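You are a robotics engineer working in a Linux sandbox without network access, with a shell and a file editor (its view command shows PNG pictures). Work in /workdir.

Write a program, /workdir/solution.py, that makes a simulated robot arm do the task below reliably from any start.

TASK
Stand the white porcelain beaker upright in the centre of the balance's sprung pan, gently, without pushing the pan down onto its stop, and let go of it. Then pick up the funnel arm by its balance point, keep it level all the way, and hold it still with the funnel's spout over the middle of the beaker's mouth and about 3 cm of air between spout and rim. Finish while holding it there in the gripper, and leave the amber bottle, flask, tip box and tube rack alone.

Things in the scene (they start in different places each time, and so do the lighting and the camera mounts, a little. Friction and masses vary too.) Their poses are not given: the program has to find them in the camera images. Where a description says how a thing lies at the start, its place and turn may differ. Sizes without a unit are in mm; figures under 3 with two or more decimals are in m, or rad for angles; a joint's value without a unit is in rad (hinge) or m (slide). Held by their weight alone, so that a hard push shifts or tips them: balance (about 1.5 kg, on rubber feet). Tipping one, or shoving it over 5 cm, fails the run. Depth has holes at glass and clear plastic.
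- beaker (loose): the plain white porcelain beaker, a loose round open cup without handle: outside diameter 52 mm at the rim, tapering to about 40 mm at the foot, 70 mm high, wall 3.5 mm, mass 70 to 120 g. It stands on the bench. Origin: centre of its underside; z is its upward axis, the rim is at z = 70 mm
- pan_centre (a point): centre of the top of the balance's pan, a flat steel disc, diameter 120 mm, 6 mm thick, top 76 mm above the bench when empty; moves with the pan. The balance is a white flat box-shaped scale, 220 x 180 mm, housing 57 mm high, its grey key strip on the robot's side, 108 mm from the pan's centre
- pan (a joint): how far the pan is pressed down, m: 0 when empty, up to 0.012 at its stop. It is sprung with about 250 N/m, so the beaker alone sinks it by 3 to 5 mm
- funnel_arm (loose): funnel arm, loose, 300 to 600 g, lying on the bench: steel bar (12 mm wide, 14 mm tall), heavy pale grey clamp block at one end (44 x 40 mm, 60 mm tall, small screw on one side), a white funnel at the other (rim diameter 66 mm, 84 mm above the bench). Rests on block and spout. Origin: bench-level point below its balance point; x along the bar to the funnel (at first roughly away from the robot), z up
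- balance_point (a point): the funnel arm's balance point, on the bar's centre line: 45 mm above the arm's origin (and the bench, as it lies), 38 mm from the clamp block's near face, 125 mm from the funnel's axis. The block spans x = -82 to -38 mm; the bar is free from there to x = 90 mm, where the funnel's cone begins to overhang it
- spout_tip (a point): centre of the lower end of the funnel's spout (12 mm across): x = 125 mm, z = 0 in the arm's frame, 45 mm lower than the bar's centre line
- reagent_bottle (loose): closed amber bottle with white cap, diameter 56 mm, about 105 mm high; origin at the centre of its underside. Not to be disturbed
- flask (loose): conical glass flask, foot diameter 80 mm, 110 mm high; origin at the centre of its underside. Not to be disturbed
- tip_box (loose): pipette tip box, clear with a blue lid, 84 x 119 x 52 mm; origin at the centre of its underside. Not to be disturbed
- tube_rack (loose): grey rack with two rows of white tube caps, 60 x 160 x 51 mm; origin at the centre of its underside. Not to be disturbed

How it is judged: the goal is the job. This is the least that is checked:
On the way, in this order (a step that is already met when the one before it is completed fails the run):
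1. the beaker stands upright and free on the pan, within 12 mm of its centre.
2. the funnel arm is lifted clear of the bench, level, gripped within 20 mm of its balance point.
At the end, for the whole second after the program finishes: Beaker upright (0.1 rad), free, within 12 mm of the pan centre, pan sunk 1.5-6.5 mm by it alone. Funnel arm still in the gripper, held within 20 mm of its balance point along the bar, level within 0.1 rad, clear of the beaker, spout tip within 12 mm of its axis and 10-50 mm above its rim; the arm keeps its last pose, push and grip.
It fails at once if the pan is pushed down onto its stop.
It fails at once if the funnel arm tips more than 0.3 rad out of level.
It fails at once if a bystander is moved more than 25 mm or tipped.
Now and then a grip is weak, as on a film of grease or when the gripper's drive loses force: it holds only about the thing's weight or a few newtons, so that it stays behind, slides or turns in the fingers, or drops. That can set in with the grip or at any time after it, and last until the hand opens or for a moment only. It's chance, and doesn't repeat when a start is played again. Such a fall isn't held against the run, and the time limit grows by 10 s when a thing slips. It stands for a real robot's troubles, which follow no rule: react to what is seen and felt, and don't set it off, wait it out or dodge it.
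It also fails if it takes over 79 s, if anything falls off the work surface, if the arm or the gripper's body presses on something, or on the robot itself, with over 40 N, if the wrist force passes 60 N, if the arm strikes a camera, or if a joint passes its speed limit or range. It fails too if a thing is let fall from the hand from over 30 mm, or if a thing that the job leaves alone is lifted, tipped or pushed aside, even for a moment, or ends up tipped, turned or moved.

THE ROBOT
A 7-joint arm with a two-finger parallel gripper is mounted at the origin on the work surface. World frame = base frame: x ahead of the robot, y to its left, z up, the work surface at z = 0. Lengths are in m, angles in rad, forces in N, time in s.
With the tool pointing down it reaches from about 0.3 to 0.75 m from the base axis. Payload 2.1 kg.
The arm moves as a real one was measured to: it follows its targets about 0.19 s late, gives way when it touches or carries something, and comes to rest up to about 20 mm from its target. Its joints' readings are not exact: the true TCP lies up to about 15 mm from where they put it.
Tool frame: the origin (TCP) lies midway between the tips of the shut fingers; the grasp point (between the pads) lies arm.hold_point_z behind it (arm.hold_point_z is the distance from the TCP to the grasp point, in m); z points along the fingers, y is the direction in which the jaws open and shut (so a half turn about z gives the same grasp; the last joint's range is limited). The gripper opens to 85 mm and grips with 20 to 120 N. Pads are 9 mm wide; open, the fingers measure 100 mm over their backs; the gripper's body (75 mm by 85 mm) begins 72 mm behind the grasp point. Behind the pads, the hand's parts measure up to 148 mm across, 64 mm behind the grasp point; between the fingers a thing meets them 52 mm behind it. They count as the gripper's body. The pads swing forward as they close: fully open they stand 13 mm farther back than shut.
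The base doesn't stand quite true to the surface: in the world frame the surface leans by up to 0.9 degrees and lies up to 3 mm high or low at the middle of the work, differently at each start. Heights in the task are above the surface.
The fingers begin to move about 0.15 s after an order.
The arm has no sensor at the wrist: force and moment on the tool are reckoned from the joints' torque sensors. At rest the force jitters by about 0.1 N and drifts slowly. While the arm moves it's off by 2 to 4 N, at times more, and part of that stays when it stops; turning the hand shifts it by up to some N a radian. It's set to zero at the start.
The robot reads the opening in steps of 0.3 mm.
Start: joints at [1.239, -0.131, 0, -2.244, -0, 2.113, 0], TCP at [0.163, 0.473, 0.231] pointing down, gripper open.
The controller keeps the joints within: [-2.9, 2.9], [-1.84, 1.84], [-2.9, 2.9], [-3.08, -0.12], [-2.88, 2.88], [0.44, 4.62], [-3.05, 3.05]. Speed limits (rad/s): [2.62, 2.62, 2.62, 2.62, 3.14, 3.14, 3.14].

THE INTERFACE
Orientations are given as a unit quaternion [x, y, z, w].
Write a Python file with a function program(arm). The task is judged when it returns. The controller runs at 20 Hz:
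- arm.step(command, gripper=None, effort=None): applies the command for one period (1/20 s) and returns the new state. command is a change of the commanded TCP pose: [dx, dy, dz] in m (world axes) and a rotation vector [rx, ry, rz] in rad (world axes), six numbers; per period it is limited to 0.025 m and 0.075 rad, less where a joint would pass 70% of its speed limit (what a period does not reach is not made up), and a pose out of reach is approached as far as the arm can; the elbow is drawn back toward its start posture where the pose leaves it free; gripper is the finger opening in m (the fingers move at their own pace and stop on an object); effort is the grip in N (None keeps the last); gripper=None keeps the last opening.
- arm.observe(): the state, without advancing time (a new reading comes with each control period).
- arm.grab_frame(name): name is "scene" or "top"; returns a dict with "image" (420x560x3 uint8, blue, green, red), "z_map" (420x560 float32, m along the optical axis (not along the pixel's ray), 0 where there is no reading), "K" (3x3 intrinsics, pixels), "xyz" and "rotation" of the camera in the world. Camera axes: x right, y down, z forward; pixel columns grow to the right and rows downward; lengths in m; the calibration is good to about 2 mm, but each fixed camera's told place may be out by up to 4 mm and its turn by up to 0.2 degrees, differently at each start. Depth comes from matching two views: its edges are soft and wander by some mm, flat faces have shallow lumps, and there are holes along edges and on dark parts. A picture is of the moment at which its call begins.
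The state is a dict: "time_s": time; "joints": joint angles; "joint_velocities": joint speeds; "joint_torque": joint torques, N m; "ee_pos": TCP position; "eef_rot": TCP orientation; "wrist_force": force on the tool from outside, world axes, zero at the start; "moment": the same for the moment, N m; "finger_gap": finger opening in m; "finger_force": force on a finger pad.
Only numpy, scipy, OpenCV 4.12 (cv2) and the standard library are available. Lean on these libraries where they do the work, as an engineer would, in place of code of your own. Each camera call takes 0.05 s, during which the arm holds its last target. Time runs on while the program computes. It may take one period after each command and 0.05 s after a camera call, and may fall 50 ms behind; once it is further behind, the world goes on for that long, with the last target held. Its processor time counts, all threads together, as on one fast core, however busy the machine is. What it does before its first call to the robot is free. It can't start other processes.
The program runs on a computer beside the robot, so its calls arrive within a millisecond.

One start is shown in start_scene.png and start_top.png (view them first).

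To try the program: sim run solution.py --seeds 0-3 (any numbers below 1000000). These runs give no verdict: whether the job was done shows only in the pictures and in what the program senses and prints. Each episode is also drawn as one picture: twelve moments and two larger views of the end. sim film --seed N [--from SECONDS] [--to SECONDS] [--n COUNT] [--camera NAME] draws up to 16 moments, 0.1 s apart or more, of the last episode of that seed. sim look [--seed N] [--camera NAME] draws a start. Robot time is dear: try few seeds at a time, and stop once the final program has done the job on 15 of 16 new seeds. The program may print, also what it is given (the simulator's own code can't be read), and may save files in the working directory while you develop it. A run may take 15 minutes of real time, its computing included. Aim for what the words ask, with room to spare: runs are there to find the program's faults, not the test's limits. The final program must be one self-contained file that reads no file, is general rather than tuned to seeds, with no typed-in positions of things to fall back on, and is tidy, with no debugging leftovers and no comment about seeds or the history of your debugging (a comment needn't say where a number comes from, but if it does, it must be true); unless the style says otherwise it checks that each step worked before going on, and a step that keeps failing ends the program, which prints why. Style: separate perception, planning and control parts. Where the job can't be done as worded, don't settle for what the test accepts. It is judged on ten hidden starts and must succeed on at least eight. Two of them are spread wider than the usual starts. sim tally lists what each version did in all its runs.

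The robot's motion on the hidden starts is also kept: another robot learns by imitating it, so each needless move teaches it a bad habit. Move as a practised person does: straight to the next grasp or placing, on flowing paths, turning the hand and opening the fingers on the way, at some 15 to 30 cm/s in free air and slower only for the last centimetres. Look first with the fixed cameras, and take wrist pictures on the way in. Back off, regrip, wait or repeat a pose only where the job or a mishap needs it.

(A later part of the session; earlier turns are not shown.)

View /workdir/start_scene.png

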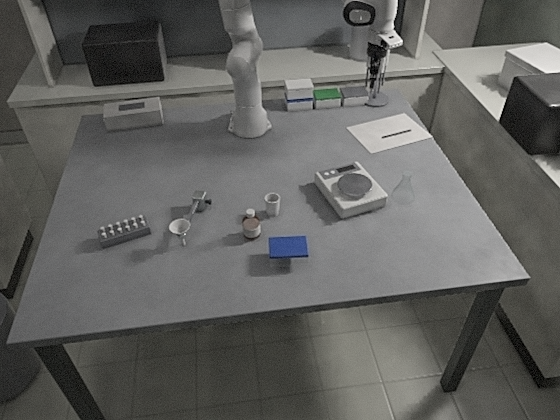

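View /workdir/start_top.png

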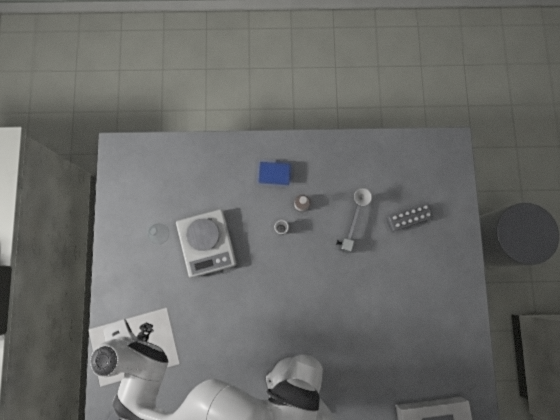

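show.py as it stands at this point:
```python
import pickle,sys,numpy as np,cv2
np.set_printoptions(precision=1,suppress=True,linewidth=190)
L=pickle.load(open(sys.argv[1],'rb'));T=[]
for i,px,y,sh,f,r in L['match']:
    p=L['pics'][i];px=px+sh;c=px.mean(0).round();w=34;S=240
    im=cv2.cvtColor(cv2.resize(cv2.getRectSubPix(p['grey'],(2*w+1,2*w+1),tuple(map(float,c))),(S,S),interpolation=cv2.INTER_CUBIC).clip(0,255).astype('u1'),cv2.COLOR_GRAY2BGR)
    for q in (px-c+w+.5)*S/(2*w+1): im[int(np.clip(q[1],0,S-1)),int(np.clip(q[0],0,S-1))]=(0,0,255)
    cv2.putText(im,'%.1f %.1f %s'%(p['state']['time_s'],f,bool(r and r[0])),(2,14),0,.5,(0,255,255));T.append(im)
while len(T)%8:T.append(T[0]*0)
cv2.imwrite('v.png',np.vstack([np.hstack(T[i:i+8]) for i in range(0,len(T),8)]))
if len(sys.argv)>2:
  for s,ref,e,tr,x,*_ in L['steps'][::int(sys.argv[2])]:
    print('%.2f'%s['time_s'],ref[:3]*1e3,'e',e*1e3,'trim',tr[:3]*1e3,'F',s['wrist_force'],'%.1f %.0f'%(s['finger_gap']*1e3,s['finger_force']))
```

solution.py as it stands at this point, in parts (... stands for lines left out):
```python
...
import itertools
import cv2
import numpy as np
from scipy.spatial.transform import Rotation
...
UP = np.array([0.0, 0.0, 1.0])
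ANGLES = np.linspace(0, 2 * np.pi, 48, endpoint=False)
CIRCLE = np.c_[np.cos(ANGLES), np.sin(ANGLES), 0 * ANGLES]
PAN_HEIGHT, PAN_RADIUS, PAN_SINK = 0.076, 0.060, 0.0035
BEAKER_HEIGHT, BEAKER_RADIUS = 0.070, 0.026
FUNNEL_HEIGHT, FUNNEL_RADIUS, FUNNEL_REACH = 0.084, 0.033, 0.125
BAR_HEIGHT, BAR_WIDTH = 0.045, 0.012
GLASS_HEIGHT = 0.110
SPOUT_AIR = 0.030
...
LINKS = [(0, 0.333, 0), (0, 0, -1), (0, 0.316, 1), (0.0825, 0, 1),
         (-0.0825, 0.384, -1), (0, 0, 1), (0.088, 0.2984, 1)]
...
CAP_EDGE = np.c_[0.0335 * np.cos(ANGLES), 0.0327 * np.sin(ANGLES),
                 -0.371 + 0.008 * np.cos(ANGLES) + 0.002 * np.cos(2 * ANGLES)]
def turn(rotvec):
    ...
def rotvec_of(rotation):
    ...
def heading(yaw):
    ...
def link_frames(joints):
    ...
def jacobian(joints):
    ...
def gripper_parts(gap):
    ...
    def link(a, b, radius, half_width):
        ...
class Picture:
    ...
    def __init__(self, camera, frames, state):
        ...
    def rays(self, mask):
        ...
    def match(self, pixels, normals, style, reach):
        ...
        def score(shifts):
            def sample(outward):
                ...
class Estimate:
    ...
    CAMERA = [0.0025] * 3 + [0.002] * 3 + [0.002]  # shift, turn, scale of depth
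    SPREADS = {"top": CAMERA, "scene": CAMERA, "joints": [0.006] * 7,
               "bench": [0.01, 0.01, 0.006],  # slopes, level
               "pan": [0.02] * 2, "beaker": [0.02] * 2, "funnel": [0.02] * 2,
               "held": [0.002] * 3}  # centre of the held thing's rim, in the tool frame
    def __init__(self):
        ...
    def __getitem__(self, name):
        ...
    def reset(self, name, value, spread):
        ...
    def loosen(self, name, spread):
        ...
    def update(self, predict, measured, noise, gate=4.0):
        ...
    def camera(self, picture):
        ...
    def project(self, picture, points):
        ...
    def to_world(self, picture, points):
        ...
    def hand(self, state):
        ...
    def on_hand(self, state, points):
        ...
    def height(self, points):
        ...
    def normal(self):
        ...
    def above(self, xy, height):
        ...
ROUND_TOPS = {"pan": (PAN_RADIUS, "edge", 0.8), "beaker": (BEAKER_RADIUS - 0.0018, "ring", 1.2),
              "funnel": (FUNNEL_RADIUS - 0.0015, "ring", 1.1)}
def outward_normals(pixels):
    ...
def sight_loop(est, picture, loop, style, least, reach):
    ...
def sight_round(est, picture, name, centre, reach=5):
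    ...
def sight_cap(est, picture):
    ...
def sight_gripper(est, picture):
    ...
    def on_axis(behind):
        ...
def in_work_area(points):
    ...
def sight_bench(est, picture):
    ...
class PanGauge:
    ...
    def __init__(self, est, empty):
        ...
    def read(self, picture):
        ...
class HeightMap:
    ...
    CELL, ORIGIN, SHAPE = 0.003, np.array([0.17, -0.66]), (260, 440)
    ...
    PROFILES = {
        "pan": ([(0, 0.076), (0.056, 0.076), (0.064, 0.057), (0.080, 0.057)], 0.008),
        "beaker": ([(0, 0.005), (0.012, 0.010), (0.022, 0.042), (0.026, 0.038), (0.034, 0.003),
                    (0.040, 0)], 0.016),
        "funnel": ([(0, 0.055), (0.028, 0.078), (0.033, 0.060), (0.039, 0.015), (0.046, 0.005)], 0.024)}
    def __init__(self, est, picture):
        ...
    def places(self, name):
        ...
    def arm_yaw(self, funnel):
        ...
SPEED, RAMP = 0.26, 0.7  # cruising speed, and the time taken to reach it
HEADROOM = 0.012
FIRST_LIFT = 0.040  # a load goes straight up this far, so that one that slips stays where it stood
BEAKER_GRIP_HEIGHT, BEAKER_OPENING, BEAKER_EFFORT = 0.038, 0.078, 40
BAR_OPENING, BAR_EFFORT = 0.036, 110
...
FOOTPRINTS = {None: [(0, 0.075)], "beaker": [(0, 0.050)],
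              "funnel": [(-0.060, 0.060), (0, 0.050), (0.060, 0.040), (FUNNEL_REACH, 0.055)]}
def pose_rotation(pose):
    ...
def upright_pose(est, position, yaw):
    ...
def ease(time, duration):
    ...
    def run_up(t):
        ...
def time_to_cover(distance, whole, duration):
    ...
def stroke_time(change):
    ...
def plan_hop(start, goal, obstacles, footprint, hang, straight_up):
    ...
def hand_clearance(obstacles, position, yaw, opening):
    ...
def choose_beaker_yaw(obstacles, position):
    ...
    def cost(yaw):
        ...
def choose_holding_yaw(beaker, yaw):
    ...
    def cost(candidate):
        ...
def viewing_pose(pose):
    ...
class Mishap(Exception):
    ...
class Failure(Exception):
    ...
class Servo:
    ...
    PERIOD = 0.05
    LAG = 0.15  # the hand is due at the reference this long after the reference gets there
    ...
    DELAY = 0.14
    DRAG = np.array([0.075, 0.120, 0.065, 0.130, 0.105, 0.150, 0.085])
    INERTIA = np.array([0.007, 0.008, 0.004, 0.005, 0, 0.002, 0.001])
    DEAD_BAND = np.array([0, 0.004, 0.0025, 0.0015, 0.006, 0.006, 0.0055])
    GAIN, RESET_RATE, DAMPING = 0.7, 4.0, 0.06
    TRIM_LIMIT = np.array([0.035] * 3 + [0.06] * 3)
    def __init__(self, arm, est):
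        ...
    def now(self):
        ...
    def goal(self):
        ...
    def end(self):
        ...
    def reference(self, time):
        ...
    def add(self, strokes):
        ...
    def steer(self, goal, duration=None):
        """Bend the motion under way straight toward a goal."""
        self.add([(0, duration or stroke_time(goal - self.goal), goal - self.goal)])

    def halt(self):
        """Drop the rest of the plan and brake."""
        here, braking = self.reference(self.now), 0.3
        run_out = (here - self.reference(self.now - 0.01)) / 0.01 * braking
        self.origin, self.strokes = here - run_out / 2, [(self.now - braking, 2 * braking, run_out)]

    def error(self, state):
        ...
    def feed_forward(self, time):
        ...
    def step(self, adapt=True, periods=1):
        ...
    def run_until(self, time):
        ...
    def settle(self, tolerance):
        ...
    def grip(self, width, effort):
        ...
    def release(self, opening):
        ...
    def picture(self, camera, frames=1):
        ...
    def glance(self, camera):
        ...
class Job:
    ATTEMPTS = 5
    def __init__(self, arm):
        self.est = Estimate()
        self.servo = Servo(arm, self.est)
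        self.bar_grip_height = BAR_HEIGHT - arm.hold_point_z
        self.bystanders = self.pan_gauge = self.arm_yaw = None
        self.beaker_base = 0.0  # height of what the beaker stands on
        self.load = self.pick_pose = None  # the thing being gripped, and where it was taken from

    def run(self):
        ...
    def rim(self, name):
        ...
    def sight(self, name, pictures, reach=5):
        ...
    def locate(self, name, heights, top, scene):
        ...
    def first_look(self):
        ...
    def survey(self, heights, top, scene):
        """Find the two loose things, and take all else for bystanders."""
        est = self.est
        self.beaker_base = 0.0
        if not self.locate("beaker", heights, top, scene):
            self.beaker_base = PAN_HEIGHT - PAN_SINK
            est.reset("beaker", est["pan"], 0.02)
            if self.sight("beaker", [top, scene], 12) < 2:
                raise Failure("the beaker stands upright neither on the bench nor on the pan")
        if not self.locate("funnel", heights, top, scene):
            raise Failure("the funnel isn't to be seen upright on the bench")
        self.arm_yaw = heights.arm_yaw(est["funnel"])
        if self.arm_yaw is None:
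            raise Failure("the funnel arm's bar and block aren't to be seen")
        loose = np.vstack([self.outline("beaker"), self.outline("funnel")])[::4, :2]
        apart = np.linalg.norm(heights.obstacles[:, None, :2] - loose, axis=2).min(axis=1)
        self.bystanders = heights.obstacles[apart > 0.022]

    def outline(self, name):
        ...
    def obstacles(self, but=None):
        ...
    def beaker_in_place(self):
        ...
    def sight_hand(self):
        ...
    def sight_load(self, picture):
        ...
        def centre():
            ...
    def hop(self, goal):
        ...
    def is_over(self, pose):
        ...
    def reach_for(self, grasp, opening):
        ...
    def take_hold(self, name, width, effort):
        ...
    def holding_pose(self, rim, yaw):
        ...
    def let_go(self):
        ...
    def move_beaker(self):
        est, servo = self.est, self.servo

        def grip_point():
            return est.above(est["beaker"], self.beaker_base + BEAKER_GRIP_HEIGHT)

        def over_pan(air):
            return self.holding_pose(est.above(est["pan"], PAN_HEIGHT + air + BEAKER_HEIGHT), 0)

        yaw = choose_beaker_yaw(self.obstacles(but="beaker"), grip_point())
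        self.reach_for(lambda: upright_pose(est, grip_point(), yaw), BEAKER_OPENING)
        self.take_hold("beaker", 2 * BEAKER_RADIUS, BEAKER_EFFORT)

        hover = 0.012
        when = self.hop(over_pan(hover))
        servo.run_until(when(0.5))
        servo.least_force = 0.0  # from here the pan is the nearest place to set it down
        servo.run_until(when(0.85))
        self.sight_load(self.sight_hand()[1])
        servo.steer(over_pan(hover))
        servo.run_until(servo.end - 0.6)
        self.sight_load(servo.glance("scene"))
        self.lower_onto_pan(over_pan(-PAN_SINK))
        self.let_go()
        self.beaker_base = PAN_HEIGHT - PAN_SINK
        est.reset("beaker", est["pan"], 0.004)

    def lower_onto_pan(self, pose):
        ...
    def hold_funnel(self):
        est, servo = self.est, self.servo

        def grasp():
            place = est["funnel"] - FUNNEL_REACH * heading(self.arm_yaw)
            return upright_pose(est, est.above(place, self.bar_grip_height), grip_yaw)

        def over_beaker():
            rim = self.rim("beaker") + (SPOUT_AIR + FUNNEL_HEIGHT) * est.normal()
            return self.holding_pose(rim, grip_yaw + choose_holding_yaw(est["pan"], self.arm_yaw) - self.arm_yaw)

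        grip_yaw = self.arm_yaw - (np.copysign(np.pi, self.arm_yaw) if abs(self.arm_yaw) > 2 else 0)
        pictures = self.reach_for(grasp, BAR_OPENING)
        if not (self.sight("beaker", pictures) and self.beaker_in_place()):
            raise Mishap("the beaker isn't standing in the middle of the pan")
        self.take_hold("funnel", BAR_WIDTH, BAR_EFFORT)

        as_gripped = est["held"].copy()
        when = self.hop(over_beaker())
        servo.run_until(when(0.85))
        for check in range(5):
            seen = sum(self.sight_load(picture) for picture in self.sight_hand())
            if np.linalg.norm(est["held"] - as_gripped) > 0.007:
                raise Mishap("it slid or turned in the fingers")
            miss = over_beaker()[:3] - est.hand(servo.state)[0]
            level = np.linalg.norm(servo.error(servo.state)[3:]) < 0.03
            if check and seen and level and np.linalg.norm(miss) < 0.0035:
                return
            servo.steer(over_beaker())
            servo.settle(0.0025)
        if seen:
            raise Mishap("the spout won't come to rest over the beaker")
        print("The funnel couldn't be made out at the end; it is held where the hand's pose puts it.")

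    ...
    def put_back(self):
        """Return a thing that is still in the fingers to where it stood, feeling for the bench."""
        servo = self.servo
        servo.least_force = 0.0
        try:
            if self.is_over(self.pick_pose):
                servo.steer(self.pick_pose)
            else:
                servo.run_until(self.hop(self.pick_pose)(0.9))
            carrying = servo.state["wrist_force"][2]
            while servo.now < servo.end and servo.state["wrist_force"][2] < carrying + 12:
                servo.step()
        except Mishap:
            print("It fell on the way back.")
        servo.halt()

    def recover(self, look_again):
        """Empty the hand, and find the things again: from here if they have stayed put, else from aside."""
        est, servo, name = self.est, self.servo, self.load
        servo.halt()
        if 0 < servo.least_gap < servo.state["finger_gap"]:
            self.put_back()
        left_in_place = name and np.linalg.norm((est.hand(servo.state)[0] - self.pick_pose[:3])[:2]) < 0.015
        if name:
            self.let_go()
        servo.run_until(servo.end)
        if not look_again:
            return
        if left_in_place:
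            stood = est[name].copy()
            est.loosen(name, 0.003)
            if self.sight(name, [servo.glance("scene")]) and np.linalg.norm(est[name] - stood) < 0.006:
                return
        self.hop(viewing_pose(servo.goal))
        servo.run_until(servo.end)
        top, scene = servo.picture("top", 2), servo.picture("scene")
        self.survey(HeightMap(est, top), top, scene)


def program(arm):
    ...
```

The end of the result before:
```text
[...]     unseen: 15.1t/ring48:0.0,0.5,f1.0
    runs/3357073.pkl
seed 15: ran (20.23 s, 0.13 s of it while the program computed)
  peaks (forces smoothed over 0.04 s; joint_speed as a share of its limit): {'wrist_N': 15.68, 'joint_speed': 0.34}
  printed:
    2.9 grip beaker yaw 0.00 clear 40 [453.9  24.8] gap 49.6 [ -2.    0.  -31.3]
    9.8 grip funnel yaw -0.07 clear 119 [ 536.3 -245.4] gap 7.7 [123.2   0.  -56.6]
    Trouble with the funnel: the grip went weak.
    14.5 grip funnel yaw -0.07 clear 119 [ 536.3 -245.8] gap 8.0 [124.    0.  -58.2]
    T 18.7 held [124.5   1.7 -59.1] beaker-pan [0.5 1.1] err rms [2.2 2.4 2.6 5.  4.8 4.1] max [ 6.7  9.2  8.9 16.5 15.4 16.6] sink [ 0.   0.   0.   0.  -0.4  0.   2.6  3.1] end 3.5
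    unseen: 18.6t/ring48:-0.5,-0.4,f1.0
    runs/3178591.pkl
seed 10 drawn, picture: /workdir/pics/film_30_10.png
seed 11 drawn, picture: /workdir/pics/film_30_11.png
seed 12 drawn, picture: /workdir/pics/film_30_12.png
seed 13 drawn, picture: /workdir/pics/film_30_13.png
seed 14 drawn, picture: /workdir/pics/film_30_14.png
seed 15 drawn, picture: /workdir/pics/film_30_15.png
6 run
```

```bash
cd /workdir; python3 show.py runs/3178591.pkl 1 | awk '$1>10.8 && $1<15.6' | sed 's/ trim.*F/ F/'; python3 show.py runs/3187838.pkl 1 | awk '$1>11 && $1<13.6' | sed 's/ e .*F/ F/';  sim film --seed 15 --from 11.2 --to 14.6 --n 12
```

View /workdir/pics/film_30_14.png

```text
10.83 [ 536.3 -245.4   16.9] e [-1.8 -0.8 -0.7 -8.5  2.7 -0.7] F [-1.3 -1.5  4.4] 7.7 109
10.88 [ 536.3 -245.4   16.9] e [-1.9 -0.8 -0.7 -8.3  2.7 -1.9] F [-1.3 -1.6  4.6] 7.7 109
10.93 [ 536.3 -245.4   16.9] e [-1.9 -0.8 -0.7 -8.   2.6 -3.2] F [-1.3 -1.3  4.2] 7.7 109
10.98 [ 536.3 -245.4   17. ] e [-1.9 -0.8 -0.6 -7.7  2.5 -4.6] F [-1.3 -1.7  3. ] 7.7 109
11.03 [ 536.3 -245.4   17.4] e [-1.9 -0.6 -0.4 -7.   2.4 -6.1] F [-0.6 -2.1  0.5] 7.7 109
11.08 [ 536.3 -245.4   18.3] e [-1.8 -0.3  0.5 -5.9  1.8 -7.5] F [-0.2 -2.1 -1.8] 7.7 109
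11.13 [ 536.3 -245.4   20. ] e [-1.5  0.3  2.1 -3.7  0.7 -8.2] F [-0.4 -2.9 -3. ] 7.7 108
11.18 [ 536.3 -245.4   22.6] e [-1.3  1.3  4.3 -0.6 -0.2 -7.8] F [-0.7 -2.7 -3.6] 7.7 108
11.23 [ 536.3 -245.4   26.3] e [-1.5  2.4  6.4  3.   0.3 -6. ] F [ 0.4 -3.5 -3.2] 7.7 108
11.28 [ 536.3 -245.4   31.1] e [-1.7  3.1  8.1  4.9  0.8 -3.9] F [-0.7 -3.  -4.2] 7.7 108
11.33 [ 536.3 -245.3   37.1] e [-1.6  3.1  8.9  4.5 -0.1 -2.6] F [ 0.9 -3.6 -4.4] 7.7 108
11.38 [ 536.3 -244.8   44.2] e [-1.5  2.6  8.4  2.2 -1.8 -2.6] F [ 0.7 -4.2 -5. ] 7.7 108
11.43 [ 536.1 -243.5   52.4] e [-1.6  2.   6.8 -0.5 -3.3 -3.3] F [-0.3 -2.8 -4.4] 7.7 108
11.48 [ 535.7 -241.3   61.5] e [-2.2  1.8  4.2 -2.5 -3.8 -4. ] F [ 0.4 -2.9 -4.1] 7.7 108
11.53 [ 535.2 -237.9   71.4] e [-3.4  2.3  1.  -3.1 -2.8 -3.9] F [ 0.3 -2.4 -3.9] 7.7 108
11.58 [ 534.5 -233.2   81.9] e [-4.7  3.4 -2.1 -2.8 -0.6 -3.1] F [ 0.6 -2.8 -2.2] 7.7 108
11.63 [ 533.6 -227.2   92.7] e [-5.3  4.6 -4.3 -2.2  1.1 -1.7] F [ 1.7 -4.6 -1.5] 7.7 108
11.68 [ 532.5 -219.8  103.5] e [-4.9  5.4 -5.4 -1.9  1.4 -0.5] F [ 0.6 -4.5 -1.8] 7.7 108
11.73 [ 531.2 -211.1  114.3] e [-3.6  5.3 -5.2 -2.6  0.  -0. ] F [ 2.  -4.3 -1.4] 7.7 108
11.78 [ 529.7 -201.2  125.1] e [-2.   4.  -3.9 -4.1 -2.8 -0.8] F [ 0.4 -3.6 -3.1] 7.7 108
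11.83 [ 528.  -190.1  135.8] e [-0.7  1.9 -2.  -5.5 -5.9 -1.8] F [ 0.5 -3.3 -2.1] 7.7 108
11.88 [ 526.2 -178.2  146. ] e [ 0.1 -0.4 -0.1 -5.8 -8.2 -2.7] F [ 0.6 -2.7 -1.6] 10.2 42
11.93 [ 523.9 -163.3  158.7] e [-0.1  0.1  4.2 -4.8 -8.8 -3.1] F [ 0.1 -2.  -2.5] 10.5 35
11.98 [ 522.3 -152.5  164.8] e [ 0.2 -3.   2.2 -3.1 -8.5 -3.2] F [ 1.1 -2.4 -2.8] 6.8 114
12.03 [ 520.4 -140.   171.9] e [ 0.  -3.2  1.4 -1.  -6.2 -3.1] F [-0.8 -0.6 -1.6] 6.8 114
12.08 [ 518.5 -127.5  178.9] e [ 0.2 -1.8  1.2  0.4 -4.5 -1.3] F [ 0.7 -1.5 -2.4] 6.8 115
12.13 [ 517.  -117.2  184.7] e [ 1.1 -0.3  1.2  1.2 -3.8  1.4] F [ 0.4 -0.6 -1.6] 6.8 115
12.18 [ 515.9 -110.4  188.4] e [ 2.4  0.2  0.9  1.6 -3.4  4. ] F [ 0.7 -2.   0.3] 6.8 115
12.23 [ 515.5 -107.7  189.7] e [ 3.4 -0.7  0.2  2.4 -1.8  4.4] F [ 0.2 -0.2  0.5] 6.8 115
12.28 [ 515.7 -109.1  188.6] e [ 4.5 -2.9 -0.8  2.8 -2.1  2.9] F [ 0.  -0.7 -1.4] 6.8 115
12.33 [ 516.4 -113.5  185.6] e [ 4.9 -5.8 -2.2  3.9 -0.9  4.7] F [-0.5 -1.2 -1. ] 6.8 115
12.38 [ 517.3 -119.5  181.5] e [ 4.3 -8.1 -3.6  5.   2.9  6.9] F [ 0.3  1.2 -1.2] 6.8 115
12.43 [ 518.4 -127.   176.4] e [ 3.6 -9.2 -4.3  6.4  8.   8. ] F [ 0.5  0.2 -0. ] 6.8 115
12.48 [ 519.7 -135.7  170.3] e [ 3.3 -8.8 -4.2  8.  11.9  6.9] F [ 1.2 -0.8 -0.9] 6.8 115
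12.53 [ 521.2 -145.5  163.3] e [ 3.8 -7.  -3.4  9.4 12.4  4.8] F [-0.5 -0.3 -1.8] 6.8 115
12.58 [ 522.8 -156.1  155.5] e [ 4.9 -4.3 -2.2 10.5  9.8  3.4] F [ 0.3 -1.5 -0.3] 6.8 115
12.63 [ 524.5 -167.4  147. ] e [ 5.8 -1.6 -1.1 10.9  6.1  3.8] F [-0.  -3.3 -2.7] 6.8 115
12.68 [ 526.3 -178.9  138.1] e [ 5.8  0.4 -0.3  9.8  3.9  5.3] F [-0.4 -4.4 -3.6] 6.8 115
12.73 [ 528.  -190.2  128.9] e [4.8 1.5 0.  7.9 4.  6.4] F [ 0.4 -1.8 -1.4] 6.8 115
12.78 [ 529.6 -200.9  119.6] e [3.2 1.7 0.2 6.1 5.2 5.9] F [ 1.  -3.3 -2.9] 6.8 115
12.83 [ 531.1 -210.7  110.4] e [1.6 1.5 0.3 4.9 6.  4.3] F [ 1.  -4.2 -2. ] 6.8 115
12.88 [ 532.4 -219.5  101.1] e [0.6 0.9 0.4 4.4 5.1 2.5] F [ 0.7 -3.5 -1.1] 6.8 115
12.93 [ 533.6 -227.    91.9] e [0.1 0.5 0.7 4.  3.  1.3] F [ 0.7 -2.5 -1. ] 6.8 115
12.98 [ 534.5 -233.1   82.6] e [0.  0.2 0.9 3.4 0.8 1.1] F [ 0.7 -2.5 -2.5] 6.8 115
13.03 [ 535.2 -237.9   73.4] e [ 0.2  0.4  1.1  2.6 -0.7  1.6] F [ 1.1 -1.8 -2.1] 6.8 115
13.08 [ 535.7 -241.4   64.4] e [ 0.4  1.1  1.2  2.1 -1.2  2.2] F [ 1.6 -3.9 -1.6] 6.8 115
13.13 [ 536.1 -243.6   55.9] e [ 0.6  2.1  1.3  2.  -1.5  2.6] F [-0.  -3.  -2.5] 6.8 115
13.18 [ 536.3 -244.9   48. ] e [ 0.9  3.   1.4  2.2 -2.1  2.5] F [ 1.9 -4.3 -2.4] 6.8 115
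13.23 [ 536.3 -245.4   41. ] e [ 1.3  3.6  1.5  2.4 -3.6  2.3] F [ 0.2 -3.2 -3. ] 6.8 115
13.28 [ 536.3 -245.4   34.8] e [ 1.6  3.4  1.5  2.2 -5.5  1.8] F [ 0.4 -3.2 -3.9] 6.8 115
13.33 [ 536.3 -245.4   29.6] e [ 1.7  2.4  1.6  1.2 -7.1  1.1] F [-0.5 -3.8 -3.4] 6.8 115
13.38 [ 536.3 -245.4   25.3] e [ 1.3  0.7  1.4 -0.2 -7.4 -0.4] F [-0.6 -2.5 -2.3] 6.8 115
13.43 [ 536.3 -245.4   22.1] e [-0.6 -0.1 -2.  -0.1 -3.6 -1.2] F [ 1.5 -1.6 -0.3] 6.8 115
13.48 [ 536.3 -245.4   19.7] e [-2.  -0.8 -4.6 -0.1 -0.7 -2.2] F [ 1.7 -0.9 -1.7] 6.8 115
13.53 [ 536.3 -245.4   18.2] e [-2.5 -1.5 -5.9 -0.4 -0.1 -3.1] F [ 0.8 -0.4 -1.4] 6.8 115
13.58 [ 536.3 -245.4   17.4] e [-2.4 -1.8 -6.1 -1.  -0.5 -3.3] F [-1.4 -0.6  2.2] 6.8 115
13.63 [ 536.3 -245.4   17. ] e [-2.4 -1.6 -6.5 -1.2 -0.3 -3. ] F [-0.7 -0.1  5.8] 6.8 116
13.68 [ 536.3 -245.4   16.9] e [-2.5 -1.6 -6.5 -1.6  0.1 -2.6] F [-1.4 -0.1  5.6] 6.8 116
13.73 [ 536.3 -245.4   16.9] e [-2.5 -1.5 -6.5 -2.   0.6 -2.2] F [-1.3 -0.2  5.6] 6.8 116
13.78 [ 536.3 -245.4   16.9] e [-2.5 -1.4 -6.6 -2.4  1.  -1.7] F [-1.2 -0.5  5.8] 6.8 116
13.83 [ 536.3 -245.4   16.9] e [-2.6 -1.3 -6.6 -2.8  1.3 -1.5] F [-1.  -0.7  5.8] 6.8 116
13.88 [ 536.3 -245.4   16.9] e [-2.6 -1.3 -6.5 -3.2  1.6 -1.3] F [-1.5 -0.6  5.9] 6.8 116
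13.93 [ 536.3 -245.4   16.9] e [-2.5 -1.2 -5.9 -3.4  1.6 -0.8] F [-0.3 -1.2  1.5] 12.9 0
13.98 [ 536.3 -245.4   16.9] e [-2.1 -0.9 -4.6 -3.5  1.  -0. ] F [-0.1 -1.5  0.7] 20.3 0
14.03 [ 536.3 -245.4   16.9] e [-1.6 -0.4 -2.9 -3.7  0.2  0.9] F [ 0.6 -1.8  0.9] 27.7 0
14.08 [ 536.3 -245.4   16.9] e [-1.  -0.1 -1.3 -4.2 -0.9  1.8] F [-0.4 -1.9  0.7] 34.8 0
14.13 [ 536.3 -245.4   16.9] e [-0.7  0.  -0.3 -4.6 -1.4  2.3] F [-0.7 -1.8 -0.3] 36.0 0
14.18 [ 536.3 -245.4   16.9] e [-0.7  0.   0.1 -4.9 -1.3  2.5] F [-0.9 -2.5 -0.2] 36.0 0
14.23 [ 536.3 -245.4   16.9] e [-1.  -0.1  0.  -4.9 -0.4  2.3] F [-0.9 -2.3  1. ] 36.0 0
14.33 [ 536.3 -245.4   16.9] e [-1.8 -0.6 -0.1 -4.5  1.5  1.3] F [-0.8 -2.5  0.5] 36.0 0
14.43 [ 536.3 -245.4   16.9] e [-2.2 -0.9 -0.4 -4.9  2.   0.9] F [ 0.  -2.2  0.8] 36.0 0
14.53 [ 536.3 -245.4   16.9] e [-2.7 -0.8 -0.5 -5.1  2.6  1.1] F [-0.1 -2.1  1.1] 36.0 0
14.58 [ 536.3 -245.4   16.9] e [-2.5 -0.6 -0.5 -5.1  2.6  1.5] F [ 0.2 -1.7  1. ] 36.0 0
14.63 [ 536.3 -245.4   16.9] e [-2.4 -0.3 -0.5 -5.1  2.6  2.1] F [ 0.2 -1.7  0.7] 36.0 0
14.68 [ 536.3 -245.4   16.9] e [-2.3 -0.1 -0.6 -5.1  2.6  2.5] F [-0.2 -1.9  1. ] 36.0 0
14.73 [ 536.3 -245.4   17. ] e [-2.3  0.  -0.5 -5.1  2.6  2.6] F [-0.3 -1.9  0.9] 36.0 0
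14.78 [ 536.3 -245.5   17. ] e [-2.3 -0.  -0.5 -5.1  2.6  2.6] F [-0.  -1.9  0.9] 36.0 0
14.83 [ 536.3 -245.5   17.1] e [-2.3 -0.1 -0.4 -5.2  2.7  2.6] F [ 0.1 -1.9  1.1] 36.0 0
14.88 [ 536.3 -245.6   17.2] e [-2.3 -0.1 -0.3 -5.   2.5  2.3] F [-0.3 -2.1  1.1] 36.0 0
14.93 [ 536.3 -245.6   17.3] e [-2.2 -0.1 -0.2 -4.5  2.4  1.4] F [-0.5 -2.2  1.6] 36.0 0
14.98 [ 536.3 -245.7   17.4] e [-2.1 -0.  -0.1 -3.9  1.9  0.4] F [ 0.1 -2.5  1. ] 36.0 0
15.03 [ 536.3 -245.7   17.4] e [-1.9  0.1  0.1 -3.2  1.4 -0.7] F [-0.1 -2.3  1.2] 36.0 0
15.08 [ 536.3 -245.8   17.5] e [-1.7  0.1  0.3 -2.8  0.9 -1.4] F [ 0.6 -2.3  1.1] 36.0 0
15.13 [ 536.3 -245.8   17.5] e [-1.4  0.2  0.4 -2.6  0.3 -1.9] F [ 0.2 -2.2  0.8] 36.0 0
15.18 [ 536.3 -245.8   17.6] e [-1.2  0.3  0.6 -2.4 -0.1 -2.1] F [-0.1 -1.9  0.6] 36.0 0
15.23 [ 536.3 -245.8   17.6] e [-0.9  0.4  0.7 -2.3 -0.6 -2.3] F [ 0.  -1.9  0.3] 36.0 0
15.28 [ 536.3 -245.8   17.6] e [-0.7  0.4  0.8 -2.1 -1.  -2.7] F [ 0.1 -2.1  0.7] 30.2 0
15.33 [ 536.3 -245.8   17.6] e [-0.6  0.5  0.9 -1.8 -1.3 -3.2] F [ 0.3 -1.9  0.6] 22.5 0
15.38 [ 536.3 -245.8   17.6] e [-0.6  0.4  0.9 -1.9 -1.3 -3.6] F [ 0.2 -2.1  1.1] 15.1 0
15.43 [ 536.3 -245.8   17.6] e [-0.9  0.3  0.6 -1.  -0.6 -5. ] F [ 1.5 -3.1 -0.7] 8.6 84
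15.48 [ 536.3 -245.8   17.6] e [-0.9  0.3  0.5 -0.9 -0.4 -5.1] F [ 0.4 -2.2  2.3] 8.0 110
15.53 [ 536.3 -245.8   17.6] e [-0.9  0.3  0.5 -0.9 -0.5 -5.2] F [ 0.4 -1.9  3.1] 8.0 110
15.58 [ 536.3 -245.8   17.6] e [-0.9  0.3  0.5 -1.  -0.4 -5.1] F [ 0.5 -2.   3.1] 8.0 110
11.05 [ 420.1 -199.6   26.5] F [-2.   0.9 -0.2] 22.5 0
11.10 [ 420.1 -199.6   26.5] F [-1.7  1.7  0.1] 15.1 0
11.15 [ 420.1 -199.6   26.5] F [-3.6  0.5 -0.5] 8.6 81
11.20 [ 420.1 -199.6   26.5] F [-2.9  0.2  0.1] 7.7 110
11.25 [ 420.1 -199.6   26.5] F [-4.2  0.9  3.9] 7.7 110
11.30 [ 420.1 -199.6   26.5] F [-4.4  0.9  4.3] 7.7 110
11.35 [ 420.1 -199.6   26.5] F [-4.4  0.6  4.4] 7.7 110
11.40 [ 420.1 -199.6   26.5] F [-2.9  1.2  2.4] 10.5 36
11.45 [ 420.1 -199.6   25.7] F [-3.   0.1  0. ] 11.4 13
11.50 [ 420.1 -199.6   26.7] F [-2.6  0.6  1.5] 11.4 13
11.55 [ 420.1 -199.6   27.9] F [-1.1  1.5  0.3] 11.4 12
11.60 [ 420.1 -199.6   29. ] F [-1.6  2.4  0. ] 11.4 11
11.65 [ 420.1 -199.6   29.8] F [-1.3  3.3 -0.8] 11.4 11
11.70 [ 420.1 -199.6   30. ] F [-1.3  3.5  0. ] 11.4 11
11.75 [ 420.1 -199.6   29.7] F [-2.1  3.6  1.5] 11.4 11
11.80 [ 420.1 -199.6   29. ] F [-2.1  3.8  2.4] 11.4 11
11.85 [ 420.1 -199.6   28. ] F [-2.3  3.4  2.1] 11.4 11
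11.90 [ 420.1 -199.6   27.3] F [-2.3  3.5  2. ] 11.4 11
11.95 [ 420.1 -199.6   26.8] F [-2.3  3.5  2. ] 11.4 11
12.00 [ 420.1 -199.6   26.6] F [-1.8  3.5  2.1] 11.4 11
12.05 [ 420.1 -199.6   26.5] F [-1.8  3.4  1.9] 11.4 11
12.10 [ 420.1 -199.6   26.5] F [-1.8  3.3  1.7] 11.4 11
12.15 [ 420.1 -199.6   26.5] F [-1.6  3.   1.8] 11.4 11
12.20 [ 420.1 -199.6   26.5] F [-1.7  2.8  1.6] 11.4 11
12.25 [ 420.1 -199.6   26.5] F [-1.1  2.3  0.8] 17.6 0
12.30 [ 420.1 -199.6   26.5] F [-1.   2.4  0.5] 24.9 0
12.35 [ 420.1 -199.6   26.5] F [-1.1  2.2  0.6] 32.3 0
12.40 [ 420.1 -199.6   26.5] F [-1.6  2.2  0.5] 35.7 0
12.45 [ 420.1 -199.6   26.5] F [-1.4  2.2  0.3] 36.0 0
12.50 [ 420.1 -199.6   26.5] F [-1.3  2.3  0.3] 36.0 0
12.55 [ 420.1 -199.6   26.5] F [-1.7  2.2  0.3] 36.0 0
12.65 [ 420.1 -199.6   26.5] F [-1.8  3.  -0.3] 36.0 0
12.75 [ 420.1 -199.6   26.5] F [-2.3  3.2 -0. ] 36.0 0
12.85 [ 420.1 -199.6   26.5] F [-2.   3.3 -0.4] 36.0 0
12.90 [ 420.1 -199.6   26.5] F [-2.2  3.4  0.1] 36.0 0
12.95 [ 420.1 -199.6   26.5] F [-2.   3.3 -0.3] 36.0 0
13.00 [ 420.1 -199.6   26.5] F [-2.   3.6 -0.1] 36.0 0
13.05 [ 420.1 -199.6   26.6] F [-2.1  3.7 -0.1] 36.0 0
13.10 [ 420.1 -199.6   26.6] F [-2.4  3.8  0.1] 36.0 0
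13.15 [ 420.1 -199.6   26.7] F [-2.3  3.7 -0.2] 36.0 0
13.20 [ 420.1 -199.6   26.7] F [-2.   3.8  0.2] 36.0 0
13.25 [ 420.1 -199.5   26.8] F [-2.4  3.8  0.1] 36.0 0
13.30 [ 420.  -199.5   26.9] F [-2.7  4.   0.1] 36.0 0
13.35 [ 420.  -199.5   27. ] F [-2.6  3.7  0.1] 36.0 0
13.40 [ 420.  -199.5   27.1] F [-2.2  3.7 -0. ] 36.0 0
13.45 [ 420.  -199.5   27.1] F [-2.3  3.7 -0.1] 36.0 0
13.50 [ 420.  -199.5   27.1] F [-2.6  3.2  0.2] 36.0 0
13.55 [ 420.  -199.5   27.1] F [-3.1  3.4  0.1] 36.0 0
picture: /workdir/pics/part_1_15.png
```

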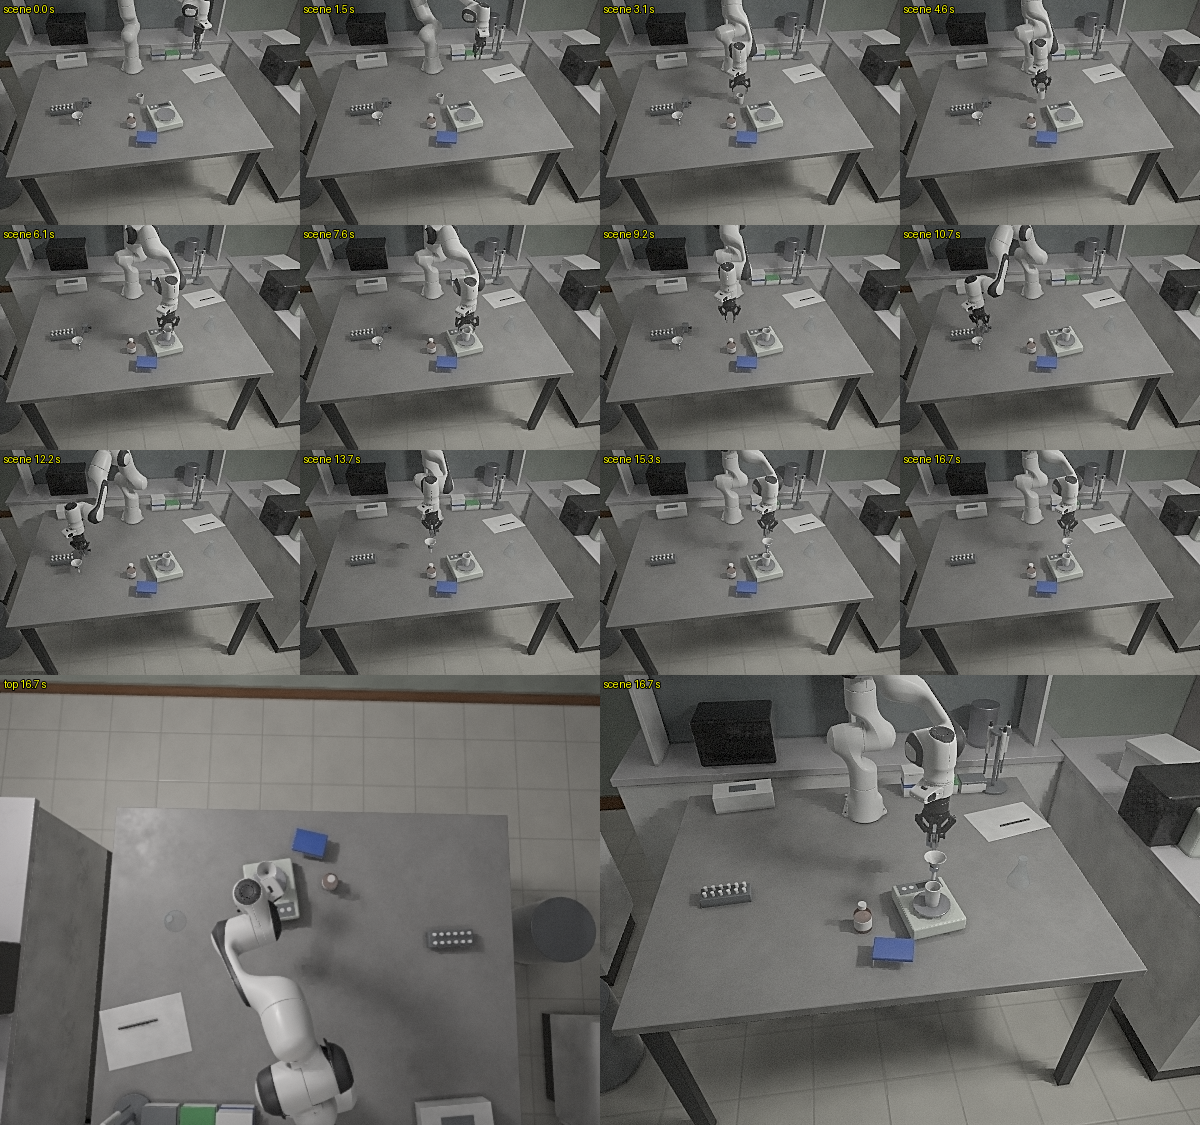

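```bash
cd /workdir; python3 - <<'E'
import pickle,glob,numpy as np,itertools
for fn in sorted(glob.glob('runs/*')+glob.glob('old/*')):
    S=pickle.load(open(fn,'rb'))['steps'];o=[]
    for k,g in itertools.groupby(S,lambda s:s[0]['finger_force']>1):
        if k: o.append([(a,len(list(b))) for a,b in itertools.groupby([round(s[0]['finger_gap']*1e3,1) for s in g])])
    print(fn,*o)
s=open('solution.py').read()
def rep(a,b):
    global s
    assert a in s,a
    s=s.replace(a,b)
rep('''        """Bend the motion under way straight toward a goal."""
        self.add([(0, duration or stroke_time(goal - self.goal), goal - self.goal)])
''','''        """Bend the motion under way straight toward a goal, unless it is heading there already."""
        change = goal - self.goal
        if np.linalg.norm(change[:3]) > 0.0008 or np.linalg.norm(change[3:]) > 0.005:
            self.add([(0, duration or stroke_time(change), change)])
''')
rep('''        self.origin, self.strokes = here - run_out / 2, [(self.now - braking, 2 * braking, run_out)]
''','''        self.origin, self.strokes = here, []
        if np.linalg.norm(run_out) > 0.002:
            self.origin, self.strokes = here - run_out / 2, [(self.now - braking, 2 * braking, run_out)]
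''')
a=s.index("        hover = 0.012\n");b=s.index("        self.let_go()\n        self.beaker_base")
s=s[:a]+'''        def follow_rim(picture):
            self.sight_load(picture)
            est["held"][2] = max(est["held"][2], as_gripped[2] - 0.004)  # it can't slide upward

        as_gripped, hover = est["held"].copy(), 0.012
        when = self.hop(over_pan(hover))
        servo.run_until(when(0.55))
        follow_rim(servo.glance("scene"))
        servo.steer(over_pan(hover))
        servo.run_until(when(0.85))
        follow_rim(self.sight_hand()[1])
        servo.steer(over_pan(hover))
        servo.run_until(servo.end - 0.6)
        follow_rim(servo.glance("scene"))
        servo.least_force = 0.0  # a weak grip no longer matters this close to the pan
        self.lower_onto_pan(over_pan(-PAN_SINK))
'''+s[b:]
rep('''        self.beaker_base = PAN_HEIGHT - PAN_SINK
        est.reset("beaker", est["pan"], 0.004)
''','''        self.beaker_base, self.beaker_seen = PAN_HEIGHT - PAN_SINK, False
        est.reset("beaker", est["pan"], 0.004)
''')
rep('''        if not (self.sight("beaker", pictures) and self.beaker_in_place()):''','''        self.beaker_seen |= self.sight("beaker", pictures) > 0
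        if not (self.beaker_seen and self.beaker_in_place()):''')
rep('''        self.beaker_base = 0.0  # height of what the beaker stands on
''','''        self.beaker_base = 0.0  # height of what the beaker stands on
        self.beaker_seen = False  # whether it has been seen since it was last set down
''')
rep('''        if not self.locate("funnel", heights''','''        self.beaker_seen = True
        if not self.locate("funnel", heights''')
rep('''            if self.is_over(self.pick_pose):
                servo.steer(self.pick_pose)
            else:
                servo.run_until(self.hop(self.pick_pose)(0.9))
            carrying = servo.state["wrist_force"][2]
            while servo.now < servo.end and servo.state["wrist_force"][2] < carrying + 12:
                servo.step()
''','''            if not self.is_over(self.pick_pose):
                self.hop(self.pick_pose + np.r_[0.025 * UP, 0, 0, 0])
                servo.run_until(servo.end - 0.6)
            servo.steer(self.pick_pose, 1.4 * stroke_time(self.pick_pose - servo.goal))
            carrying = servo.state["wrist_force"][2]
            while servo.now < servo.end - servo.LAG and servo.state["wrist_force"][2] < carrying + 10:
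                servo.step()
''')
open('solution.py','w').write(s)
E
```

```text
old/3144311.pkl [(50.2, 72)] [(8.0, 62)]
old/3212723.pkl [(49.3, 69)] [(8.0, 3), (11.1, 1), (11.4, 10)]
old/3275352.pkl [(49.3, 85)] [(13.2, 1), (7.7, 105)]
old/3337256.pkl [(49.0, 71)] [(13.2, 1), (8.0, 85)]
runs/3039212.pkl [(50.2, 75)] [(15.1, 1), (8.6, 1), (7.7, 82)]
runs/3141230.pkl [(49.9, 1), (49.0, 69)] [(8.6, 1), (7.7, 37), (7.1, 37)]
runs/3178591.pkl [(49.9, 1), (49.6, 55)] [(8.6, 1), (7.7, 23), (10.2, 1), (10.5, 1), (6.8, 39)] [(8.6, 1), (8.0, 62)]
runs/3187838.pkl [(49.6, 1), (49.0, 56)] [(8.6, 1), (7.7, 4), (10.5, 1), (11.4, 16)] [(8.6, 1), (7.7, 61)]
runs/3357073.pkl [(50.5, 1), (50.2, 59)] [(15.1, 1), (8.6, 1), (7.4, 71)]
runs/3427345.pkl [(50.5, 6), (50.8, 1), (51.1, 52)] [(8.6, 1), (7.7, 11), (7.4, 1), (6.8, 1), (4.9, 1)] [(8.6, 1), (7.7, 76)]
runs/3556395.pkl [(49.9, 1), (49.0, 67)] [(8.6, 1), (7.7, 72)]
runs/3663630.pkl [(50.2, 60)] [(8.6, 1), (7.4, 59)]
runs/3706157.pkl [(49.6, 1), (48.7, 66)] [(8.6, 1), (7.4, 70)]
runs/3732043.pkl [(49.9, 1), (49.3, 61)] [(8.6, 1), (7.7, 54)]
```

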